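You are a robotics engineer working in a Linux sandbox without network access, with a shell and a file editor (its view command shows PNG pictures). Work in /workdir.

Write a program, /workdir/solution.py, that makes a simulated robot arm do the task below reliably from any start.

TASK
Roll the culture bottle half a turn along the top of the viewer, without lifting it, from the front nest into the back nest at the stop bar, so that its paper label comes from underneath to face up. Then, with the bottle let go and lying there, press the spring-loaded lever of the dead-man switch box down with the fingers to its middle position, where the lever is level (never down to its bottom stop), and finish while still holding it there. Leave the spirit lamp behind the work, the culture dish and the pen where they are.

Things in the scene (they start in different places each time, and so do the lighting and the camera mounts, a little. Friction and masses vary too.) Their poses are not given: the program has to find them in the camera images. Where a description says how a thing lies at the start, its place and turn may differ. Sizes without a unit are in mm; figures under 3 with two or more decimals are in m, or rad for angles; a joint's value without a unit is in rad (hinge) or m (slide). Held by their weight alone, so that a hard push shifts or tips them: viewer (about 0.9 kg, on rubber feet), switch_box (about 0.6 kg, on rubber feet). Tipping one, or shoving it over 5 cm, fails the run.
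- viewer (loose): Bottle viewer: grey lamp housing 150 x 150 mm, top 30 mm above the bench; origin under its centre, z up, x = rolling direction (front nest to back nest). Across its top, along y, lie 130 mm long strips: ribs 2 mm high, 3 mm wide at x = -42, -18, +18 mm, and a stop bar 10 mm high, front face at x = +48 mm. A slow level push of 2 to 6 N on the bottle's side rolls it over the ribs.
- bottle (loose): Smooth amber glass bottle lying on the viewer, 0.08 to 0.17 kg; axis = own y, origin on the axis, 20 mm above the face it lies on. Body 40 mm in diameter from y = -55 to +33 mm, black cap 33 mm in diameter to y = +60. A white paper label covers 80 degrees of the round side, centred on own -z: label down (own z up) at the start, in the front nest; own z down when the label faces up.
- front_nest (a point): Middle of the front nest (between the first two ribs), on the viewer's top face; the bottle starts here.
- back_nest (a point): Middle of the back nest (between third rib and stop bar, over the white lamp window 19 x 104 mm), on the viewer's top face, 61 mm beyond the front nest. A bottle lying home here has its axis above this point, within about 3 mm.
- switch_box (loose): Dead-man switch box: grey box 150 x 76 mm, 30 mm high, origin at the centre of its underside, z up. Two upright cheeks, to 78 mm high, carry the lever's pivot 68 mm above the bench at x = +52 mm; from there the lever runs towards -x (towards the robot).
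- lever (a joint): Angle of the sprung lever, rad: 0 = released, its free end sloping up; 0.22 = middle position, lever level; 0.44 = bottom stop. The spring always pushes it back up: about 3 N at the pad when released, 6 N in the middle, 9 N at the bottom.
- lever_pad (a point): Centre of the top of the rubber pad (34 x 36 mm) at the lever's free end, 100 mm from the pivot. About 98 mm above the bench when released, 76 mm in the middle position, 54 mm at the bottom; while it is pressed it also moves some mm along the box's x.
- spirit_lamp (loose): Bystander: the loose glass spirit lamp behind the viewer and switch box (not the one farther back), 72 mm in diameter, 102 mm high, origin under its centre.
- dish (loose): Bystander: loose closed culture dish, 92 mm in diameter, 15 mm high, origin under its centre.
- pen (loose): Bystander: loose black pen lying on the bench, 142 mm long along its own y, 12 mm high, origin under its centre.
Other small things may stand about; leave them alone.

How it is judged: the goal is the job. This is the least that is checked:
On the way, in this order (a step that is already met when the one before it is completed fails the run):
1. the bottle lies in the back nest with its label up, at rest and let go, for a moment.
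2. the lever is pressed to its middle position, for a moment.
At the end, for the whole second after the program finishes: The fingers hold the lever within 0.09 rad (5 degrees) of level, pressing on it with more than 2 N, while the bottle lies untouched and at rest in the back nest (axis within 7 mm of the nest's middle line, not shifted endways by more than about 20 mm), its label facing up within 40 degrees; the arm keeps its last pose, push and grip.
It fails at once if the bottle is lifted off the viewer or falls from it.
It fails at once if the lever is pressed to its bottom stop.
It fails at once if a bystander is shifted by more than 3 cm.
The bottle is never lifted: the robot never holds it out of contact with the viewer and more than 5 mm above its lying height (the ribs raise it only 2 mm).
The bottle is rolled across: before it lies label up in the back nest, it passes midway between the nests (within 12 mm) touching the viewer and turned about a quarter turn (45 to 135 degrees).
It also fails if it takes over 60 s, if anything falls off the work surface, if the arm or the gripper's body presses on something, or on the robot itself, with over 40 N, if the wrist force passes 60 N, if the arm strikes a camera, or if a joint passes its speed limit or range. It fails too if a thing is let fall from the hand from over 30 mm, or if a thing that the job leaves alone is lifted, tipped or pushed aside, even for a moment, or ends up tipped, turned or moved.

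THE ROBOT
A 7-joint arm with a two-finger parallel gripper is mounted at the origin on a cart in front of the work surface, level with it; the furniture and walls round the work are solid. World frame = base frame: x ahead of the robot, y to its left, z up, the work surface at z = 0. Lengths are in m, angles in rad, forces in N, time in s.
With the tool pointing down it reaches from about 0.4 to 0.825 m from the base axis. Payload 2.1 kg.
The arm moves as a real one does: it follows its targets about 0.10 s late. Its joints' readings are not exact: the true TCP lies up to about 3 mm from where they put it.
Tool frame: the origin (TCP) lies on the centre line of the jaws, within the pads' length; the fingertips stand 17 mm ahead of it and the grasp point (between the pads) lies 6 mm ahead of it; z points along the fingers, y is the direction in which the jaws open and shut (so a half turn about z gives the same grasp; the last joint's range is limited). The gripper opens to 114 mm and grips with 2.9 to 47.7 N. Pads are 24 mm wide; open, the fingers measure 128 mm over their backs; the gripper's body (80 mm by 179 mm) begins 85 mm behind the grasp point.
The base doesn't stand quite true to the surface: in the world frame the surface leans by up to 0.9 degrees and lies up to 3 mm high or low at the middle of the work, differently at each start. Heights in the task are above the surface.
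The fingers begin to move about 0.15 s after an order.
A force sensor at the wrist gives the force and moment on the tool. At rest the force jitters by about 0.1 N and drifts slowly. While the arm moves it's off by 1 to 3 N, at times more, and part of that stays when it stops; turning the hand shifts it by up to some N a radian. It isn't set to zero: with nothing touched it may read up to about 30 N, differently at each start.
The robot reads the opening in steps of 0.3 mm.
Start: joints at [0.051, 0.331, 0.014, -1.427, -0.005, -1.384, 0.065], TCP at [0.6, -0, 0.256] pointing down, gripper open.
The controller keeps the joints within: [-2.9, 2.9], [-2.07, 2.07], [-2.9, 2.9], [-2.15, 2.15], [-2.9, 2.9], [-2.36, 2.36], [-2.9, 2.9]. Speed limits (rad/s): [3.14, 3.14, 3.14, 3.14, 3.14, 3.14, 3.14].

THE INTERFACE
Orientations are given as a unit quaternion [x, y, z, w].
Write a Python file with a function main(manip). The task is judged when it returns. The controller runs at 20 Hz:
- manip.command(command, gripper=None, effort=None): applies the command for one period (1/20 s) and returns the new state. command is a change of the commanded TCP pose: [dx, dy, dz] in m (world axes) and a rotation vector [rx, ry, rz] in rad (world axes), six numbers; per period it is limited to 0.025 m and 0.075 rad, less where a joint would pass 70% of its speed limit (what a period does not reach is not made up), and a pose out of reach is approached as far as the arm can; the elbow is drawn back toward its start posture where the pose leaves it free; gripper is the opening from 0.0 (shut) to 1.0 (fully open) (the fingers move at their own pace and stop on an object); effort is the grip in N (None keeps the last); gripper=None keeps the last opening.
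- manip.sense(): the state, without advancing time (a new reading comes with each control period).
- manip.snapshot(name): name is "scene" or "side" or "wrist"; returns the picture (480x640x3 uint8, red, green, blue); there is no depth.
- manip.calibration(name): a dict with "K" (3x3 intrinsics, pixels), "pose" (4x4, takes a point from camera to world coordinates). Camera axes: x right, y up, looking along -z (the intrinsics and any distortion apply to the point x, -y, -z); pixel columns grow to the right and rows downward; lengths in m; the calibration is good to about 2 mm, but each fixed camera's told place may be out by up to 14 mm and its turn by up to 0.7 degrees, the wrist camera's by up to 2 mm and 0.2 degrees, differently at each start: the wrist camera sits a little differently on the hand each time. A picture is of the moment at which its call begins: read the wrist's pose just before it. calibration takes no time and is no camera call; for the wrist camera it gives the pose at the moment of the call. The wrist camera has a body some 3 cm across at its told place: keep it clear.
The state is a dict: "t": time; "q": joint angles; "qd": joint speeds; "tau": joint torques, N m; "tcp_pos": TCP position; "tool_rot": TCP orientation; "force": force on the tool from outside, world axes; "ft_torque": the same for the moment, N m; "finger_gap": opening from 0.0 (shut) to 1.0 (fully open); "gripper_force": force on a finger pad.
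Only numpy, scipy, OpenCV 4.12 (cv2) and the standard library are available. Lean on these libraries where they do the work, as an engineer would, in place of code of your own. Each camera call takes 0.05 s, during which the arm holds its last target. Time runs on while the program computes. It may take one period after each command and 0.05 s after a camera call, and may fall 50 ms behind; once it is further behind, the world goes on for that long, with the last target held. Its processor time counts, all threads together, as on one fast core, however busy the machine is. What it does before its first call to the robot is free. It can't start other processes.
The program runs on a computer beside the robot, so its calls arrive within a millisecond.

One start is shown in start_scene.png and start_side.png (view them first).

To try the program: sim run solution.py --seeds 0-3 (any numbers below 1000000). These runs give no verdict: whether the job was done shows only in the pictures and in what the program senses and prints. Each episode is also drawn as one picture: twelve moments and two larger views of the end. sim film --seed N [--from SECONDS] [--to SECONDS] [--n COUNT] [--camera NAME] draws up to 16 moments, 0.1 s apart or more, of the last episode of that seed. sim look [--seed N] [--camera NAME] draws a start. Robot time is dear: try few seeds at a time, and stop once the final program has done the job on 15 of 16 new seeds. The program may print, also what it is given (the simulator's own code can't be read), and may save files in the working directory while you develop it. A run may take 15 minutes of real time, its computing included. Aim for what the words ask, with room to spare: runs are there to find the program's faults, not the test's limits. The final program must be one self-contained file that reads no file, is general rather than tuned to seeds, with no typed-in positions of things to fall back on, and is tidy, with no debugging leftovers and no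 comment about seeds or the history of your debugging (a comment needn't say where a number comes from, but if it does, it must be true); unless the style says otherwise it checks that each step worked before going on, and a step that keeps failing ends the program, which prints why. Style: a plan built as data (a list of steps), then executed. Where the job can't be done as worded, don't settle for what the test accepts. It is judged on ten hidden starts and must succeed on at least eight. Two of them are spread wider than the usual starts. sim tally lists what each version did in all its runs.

View /workdir/start_scene.png

View /workdir/start_side.png

```bash
cd /workdir; ls -la; sim --help; sim run --help; sim look --help; sim film --help; nproc; python3 -V
```

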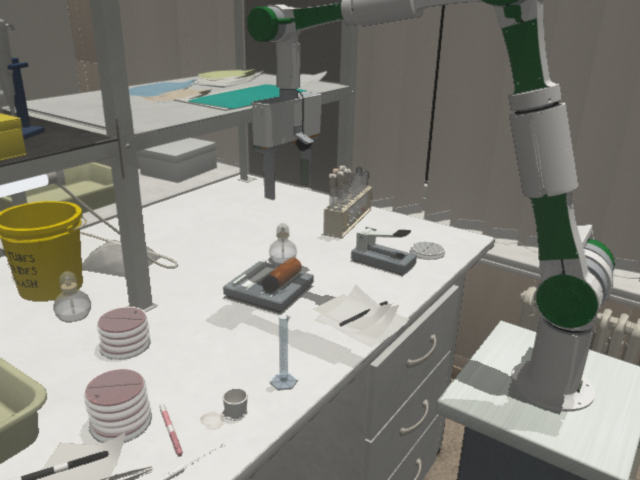

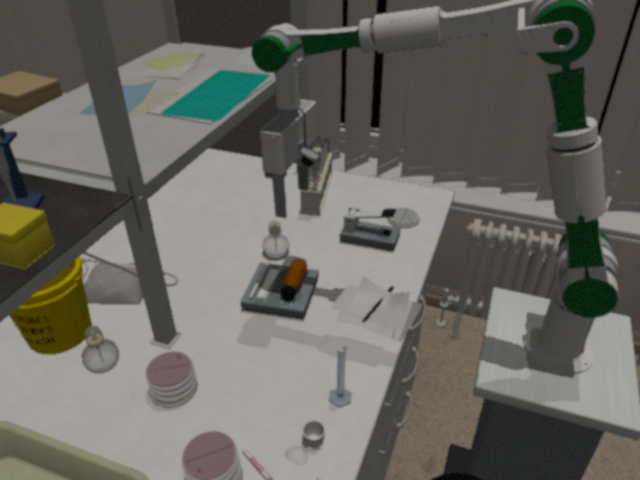

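```text
total 848
drwxr-xr-x  3 agent agent   4096 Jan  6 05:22 .
drwxr-xr-x 23 root  root    4096 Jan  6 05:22 ..
drwxr-xr-x  2 agent agent   4096 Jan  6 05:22 pics
-rw-r--r--  1 agent agent 407969 Jan  1  1970 start_scene.png
-rw-r--r--  1 agent agent 443333 Jan  1  1970 start_side.png
usage: sim [-h] {run,look,film,tally} ...

positional arguments:
  {run,look,film,tally}

options:
  -h, --help            show this help message and exit
usage: sim run [-h] [--seeds SEEDS] [--film] program

positional arguments:
  program

options:
  -h, --help     show this help message and exit
  --seeds SEEDS
  --film
usage: sim look [-h] [--seed SEED] [--camera CAMERA]

options:
  -h, --help       show this help message and exit
  --seed SEED
  --camera CAMERA
usage: sim film [-h] [--seed SEED] [--from START] [--to STOP] [--n N]
                [--camera CAMERA]

options:
  -h, --help       show this help message and exit
  --seed SEED
  --from START
  --to STOP
  --n N
  --camera CAMERA
4
Python 3.13.15
```

```bash
cd /workdir; for s in 0 1 2 3; do sim look --seed $s --camera wrist; done; sim look --seed 1; ls pics
```

```text
picture: /workdir/pics/look_1.png
picture: /workdir/pics/look_2.png
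picture: /workdir/pics/look_3.png
picture: /workdir/pics/look_4.png
picture: /workdir/pics/look_5.png
look_1.png
look_2.png
look_3.png
look_4.png
look_5.png
```

```bash
cd /workdir; python3 -c "
import cv2,numpy as np
a=[cv2.imread(f'pics/look_{i}.png') for i in range(1,6)]
print([x.shape for x in a])
cv2.imwrite('m.png',np.vstack([np.hstack(a[:2]),np.hstack(a[2:4])]))"
```

View /workdir/m.png

View /workdir/pics/look_5.png

```text
[(480, 640, 3), (480, 640, 3), (480, 640, 3), (480, 640, 3), (480, 640, 3)]
```

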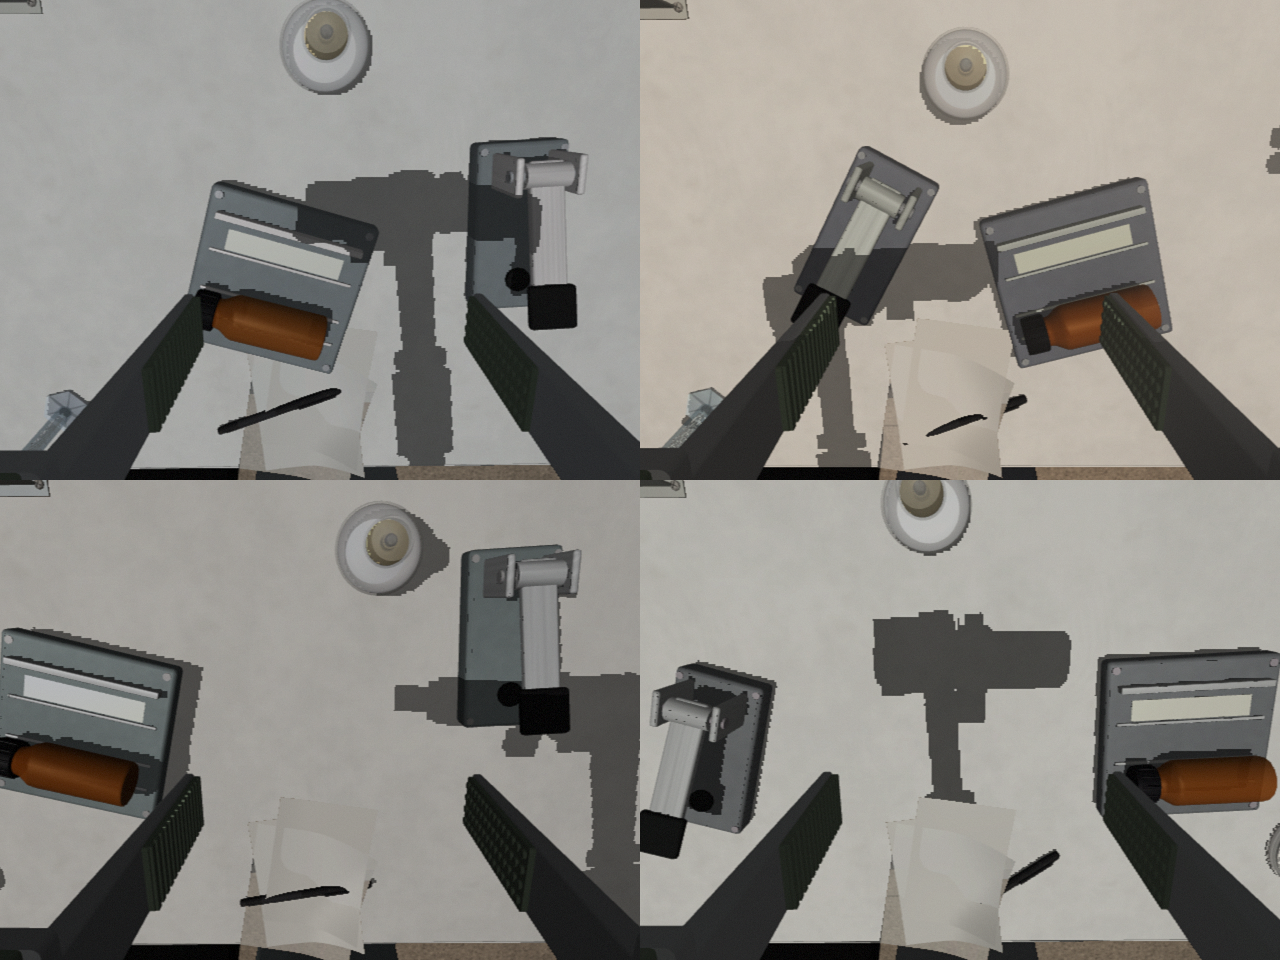

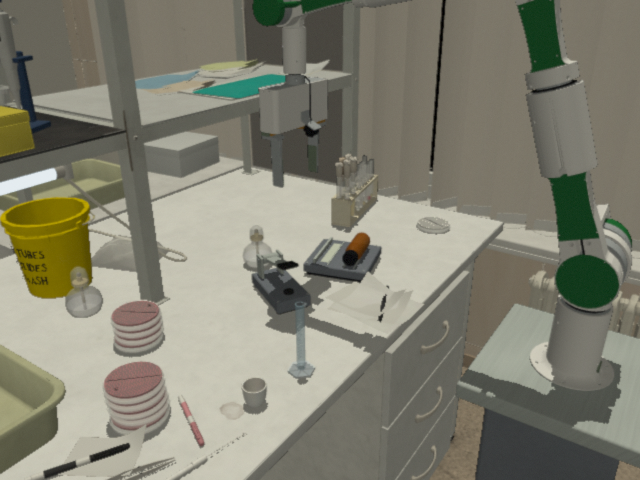

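```bash
cd /workdir; for s in $(seq 4 19); do sim look --seed $s --camera wrist >/dev/null; done; python3 -c "
import cv2,numpy as np
a=[cv2.resize(cv2.imread(f'pics/look_{i}.png'),(480,360),interpolation=cv2.INTER_AREA) for i in range(6,22)]
cv2.imwrite('m.png',np.vstack([np.hstack(a[i:i+4]) for i in range(0,16,4)]))"
cat > probe.py <<'E'
import numpy as np, cv2
def main(m):
    np.set_printoptions(precision=4,suppress=True)
    print(m.sense())
    for n in ['wrist','scene','side']:
        print(n,m.calibration(n))
E
sim run probe.py --seeds 0
```

View /workdir/m.png

```text
seed 0: ran (1.3 s)
  peaks (forces smoothed over 0.04 s; joint_speed as a share of its limit): {'wrist_N': 0.28, 'joint_speed': 0.01}
  printed:
    {'t': 0.0, 'q': array([ 0.0521,  0.3348,  0.0173, -1.4315,  0.    , -1.3803,  0.0666]), 'qd': array([ 0.0015,  0.0035,  0.0024, -0.0034,  0.0006,  0.0035,  0.0011]), 'tau': array([ -0.187 , -19.2191,  -1.0295,  10.015 ,  -0.4303,  -0.0229,
             0.0665]), 'tcp_pos': array([0.5996, 0.0039, 0.2509]), 'tool_rot': array([ 1.    ,  0.0009, -0.0026, -0.0027]), 'force': array([  4.18  ,   7.8947, -13.2148]), 'ft_torque': array([ 0.1423, -0.1113, -0.0228]), 'gripper_force': 0.0, 'finger_gap': 1.0000176149374669}
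    wrist {'K': array([[447.3735,   0.    , 318.9991],
           [  0.    , 447.3735, 247.454 ],
           [  0.    ,   0.    ,   1.    ]]), 'pose': array([[ 0.001 ,  0.9601,  0.2796,  0.6826],
           [-1.    ,  0.0023, -0.0042,  0.0089],
           [-0.0047, -0.2796,  0.9601,  0.4133],
           [ 0.    ,  0.    ,  0.    ,  1.    ]])}
    scene {'K': array([[576.571 ,   0.    , 326.7589],
           [  0.    , 576.571 , 236.2818],
           [  0.    ,   0.    ,   1.    ]]), 'pose': array([[-0.851 ,  0.2002, -0.4855, -0.1219],
           [-0.5245, -0.3719,  0.7659,  0.9043],
           [-0.0272,  0.9064,  0.4215,  0.6363],
           [ 0.    ,  0.    ,  0.    ,  1.    ]])}
    side {'K': array([[551.3896,   0.    , 319.787 ],
           [  0.    , 551.3896, 243.2222],
           [  0.    ,   0.    ,   1.    ]]), 'pose': array([[-0.9441,  0.1803, -0.2761,  0.1714],
           [-0.3296, -0.5412,  0.7736,  0.9296],
           [-0.0099,  0.8213,  0.5703,  0.8365],
           [ 0.    ,  0.    ,  0.    ,  1.    ]])}
1 run
```

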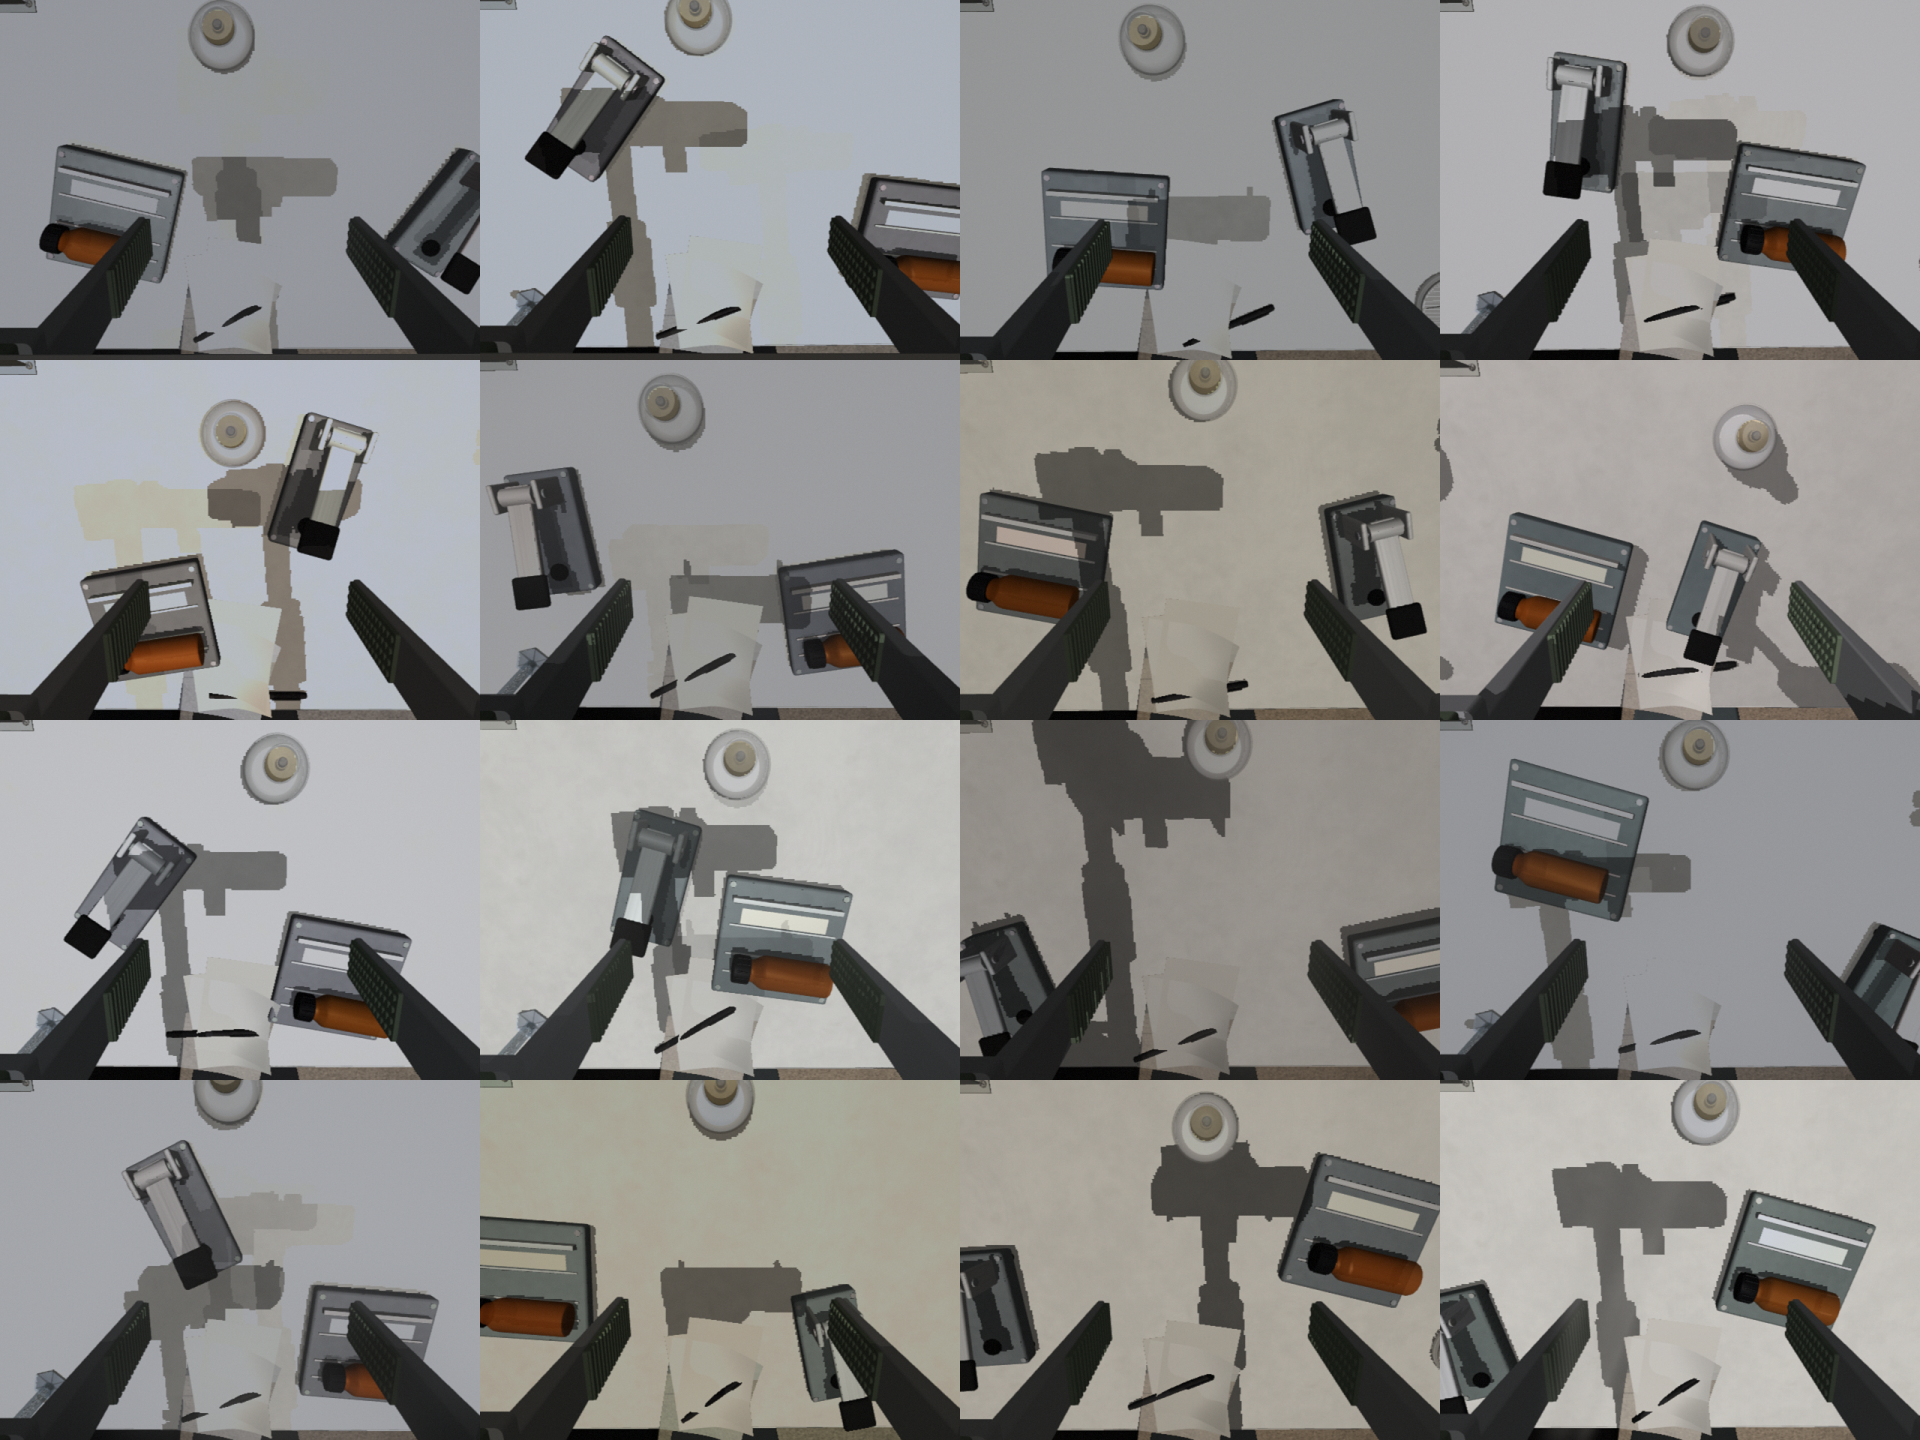

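```bash
cd /workdir; mkdir -p data; cat > probe.py <<'E'
import numpy as np, cv2, pickle, time
from scipy.spatial.transform import Rotation as R
def main(m):
    s=m.sense(); p=s['tcp_pos'].copy(); r=R.from_quat(s['tool_rot'])
    out=[]
    def snap(n):
        c=m.calibration(n); st=m.sense(); out.append((n,c,m.snapshot(n),st))
    def go(t,g):
        nonlocal p
        t=np.array(t); n=int(np.linalg.norm(t-p)/0.2*20*1.5)+2; p0=p.copy()
        for i in range(1,n+1):
            u=i/n; q=p0+(t-p0)*u*u*(3-2*u); m.command([*(q-p),0,0,0],gripper=g); p=q
        for i in range(10):
            st=m.command([0]*6); print(np.round((st['tcp_pos']-t)*1000,1),np.round(st['force'],1),round(st['finger_gap'],2)) if i in(0,3,6,9) else 0
    for n in['wrist','scene','side']: snap(n)
    for t,g in[((.58,.17,.28),0),((.58,0,.28),0),((.58,-.17,.28),0),((.52,-.17,.2),0.45)]:
        go(t,g); snap('wrist')
    snap('scene');snap('side')
    pickle.dump(out,open(f'data/s{int(abs(s["force"][0])*1000)}.pkl','wb')); print(int(abs(s["force"][0])*1000))
E
sim run probe.py --seeds 0,14,18 || sim run probe.py --seeds 0; ls data
```

```text
seed 0: ran (8.6 s)
  peaks (forces smoothed over 0.04 s; joint_speed as a share of its limit): {'wrist_N': 0.69, 'joint_speed': 0.17}
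  printed:
    [ 0.2 -4.1  5.4] [  4.    8.2 -13.2] 0.01
    [ 0.2 -3.   4.9] [  4.3   8.  -13.6] 0.01
    [ 0.4 -3.9  4.7] [  4.7   8.1 -13.7] 0.01
    [ 0.5 -4.   4.6] [  4.5   7.9 -13.5] 0.01
    [ 0.3 -4.1  4.8] [  3.8   7.8 -13. ] 0.01
    [ 0.3 -4.5  4.8] [  3.7   8.3 -13.6] 0.01
    [ 0.4 -3.1  4.5] [  4.1   8.1 -13.9] 0.01
    [ 0.4 -2.6  4.5] [  4.3   7.5 -13.8] 0.01
    [-0.6 -5.2  4.7] [  4.2   8.  -13. ] 0.01
    [ 0.3 -4.1  4.5] [  3.7   7.6 -13.5] 0.01
    [ 1.5 -1.6  4.3] [  4.1   8.4 -13.2] 0.01
    [ 1.4 -2.9  4.3] [  4.3   8.  -13.4] 0.01
    [ 0.5 -2.9  5.9] [  5.2   8.  -13.2] 0.45
    [ 0.3 -3.6  4.9] [  4.5   8.  -13.1] 0.45
    [ 1.1 -4.7  4.9] [  4.    8.2 -13.3] 0.45
    [ 1.5 -4.6  4.8] [  4.    8.2 -13.2] 0.45
    4180
seed 14: ran (8.6 s)
  peaks (forces smoothed over 0.04 s; joint_speed as a share of its limit): {'wrist_N': 1.08, 'joint_speed': 0.17}
  printed:
    [ 0.1 -0.5  2.7] [ 5.2  4.5 -2.9] 0.01
    [0.2 0.2 2.2] [ 5.3  4.2 -2.4] 0.01
    [ 0.8 -1.5  2.1] [ 5.   4.1 -2.6] 0.01
    [ 0.9 -2.3  2. ] [ 5.2  4.3 -2.9] 0.01
    [ 0.5 -0.5  2.1] [ 5.2  4.2 -2. ] 0.01
    [ 0.4 -1.3  2.1] [ 4.8  4.5 -2. ] 0.01
    [ 0.3 -0.8  2. ] [ 5.3  4.2 -2.4] 0.01
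    [ 0.4 -0.6  2. ] [ 5.1  4.6 -2.3] 0.01
    [-0.3 -1.3  2. ] [ 5.4  3.5 -2.5] 0.01
    [ 0.3 -0.9  1.9] [ 4.8  4.2 -2.4] 0.01
    [ 0.8 -0.4  1.8] [ 5.1  4.2 -2.9] 0.01
    [ 1.2 -0.5  1.6] [ 5.2  4.  -2.5] 0.01
    [0.2 0.2 3.2] [ 5.2  5.2 -2.1] 0.45
    [ 1.8 -0.7  2.2] [ 4.8  4.5 -3.4] 0.45
    [ 1.3 -1.4  2.3] [ 4.6  4.4 -2.1] 0.45
    [ 0.8 -1.1  2.2] [ 5.2  4.  -2.3] 0.45
    5129
seed 18: ran (8.6 s)
  peaks (forces smoothed over 0.04 s; joint_speed as a share of its limit): {'wrist_N': 0.81, 'joint_speed': 0.17}
  printed:
    [-1.8 -2.2  3.5] [-4.3 -7.4  0.5] 0.01
    [-1.7 -1.2  3. ] [-4.3 -7.1  0.6] 0.01
    [-1.3 -2.3  2.7] [-4.5 -7.5  1. ] 0.01
    [-1.1 -3.3  2.6] [-4.3 -7.6  0.5] 0.01
    [-1.5 -1.8  2.8] [-4.4 -7.5  0.8] 0.01
    [-1.4 -2.6  2.8] [-4.4 -7.2  0.7] 0.01
    [-1.6 -2.1  2.5] [-4.7 -7.5  0.6] 0.01
    [-1.5 -1.9  2.6] [-4.5 -7.6  0.9] 0.01
    [-2.3 -2.9  2.7] [-4.1 -7.9  0.7] 0.01
    [-1.6 -2.2  2.5] [-4.2 -7.5  0.2] 0.01
    [-0.7 -0.7  2.4] [-4.2 -7.6  0.2] 0.01
    [-0.3 -0.5  2.3] [-4.7 -7.6  0.1] 0.01
    [-0.9 -1.1  3.9] [-4.9 -6.6  1.4] 0.45
    [-1.  -1.8  2.8] [-4.8 -7.   0.3] 0.45
    [-0.5 -2.9  2.9] [-4.6 -7.5  0.6] 0.45
    [-1.1 -2.6  2.8] [-4.9 -7.1  0.8] 0.45
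    4415
seed 0 drawn, picture: /workdir/pics/film_4_0.png
seed 14 drawn, picture: /workdir/pics/film_4_14.png
seed 18 drawn, picture: /workdir/pics/film_4_18.png
3 run
s4180.pkl
s4415.pkl
s5129.pkl
```

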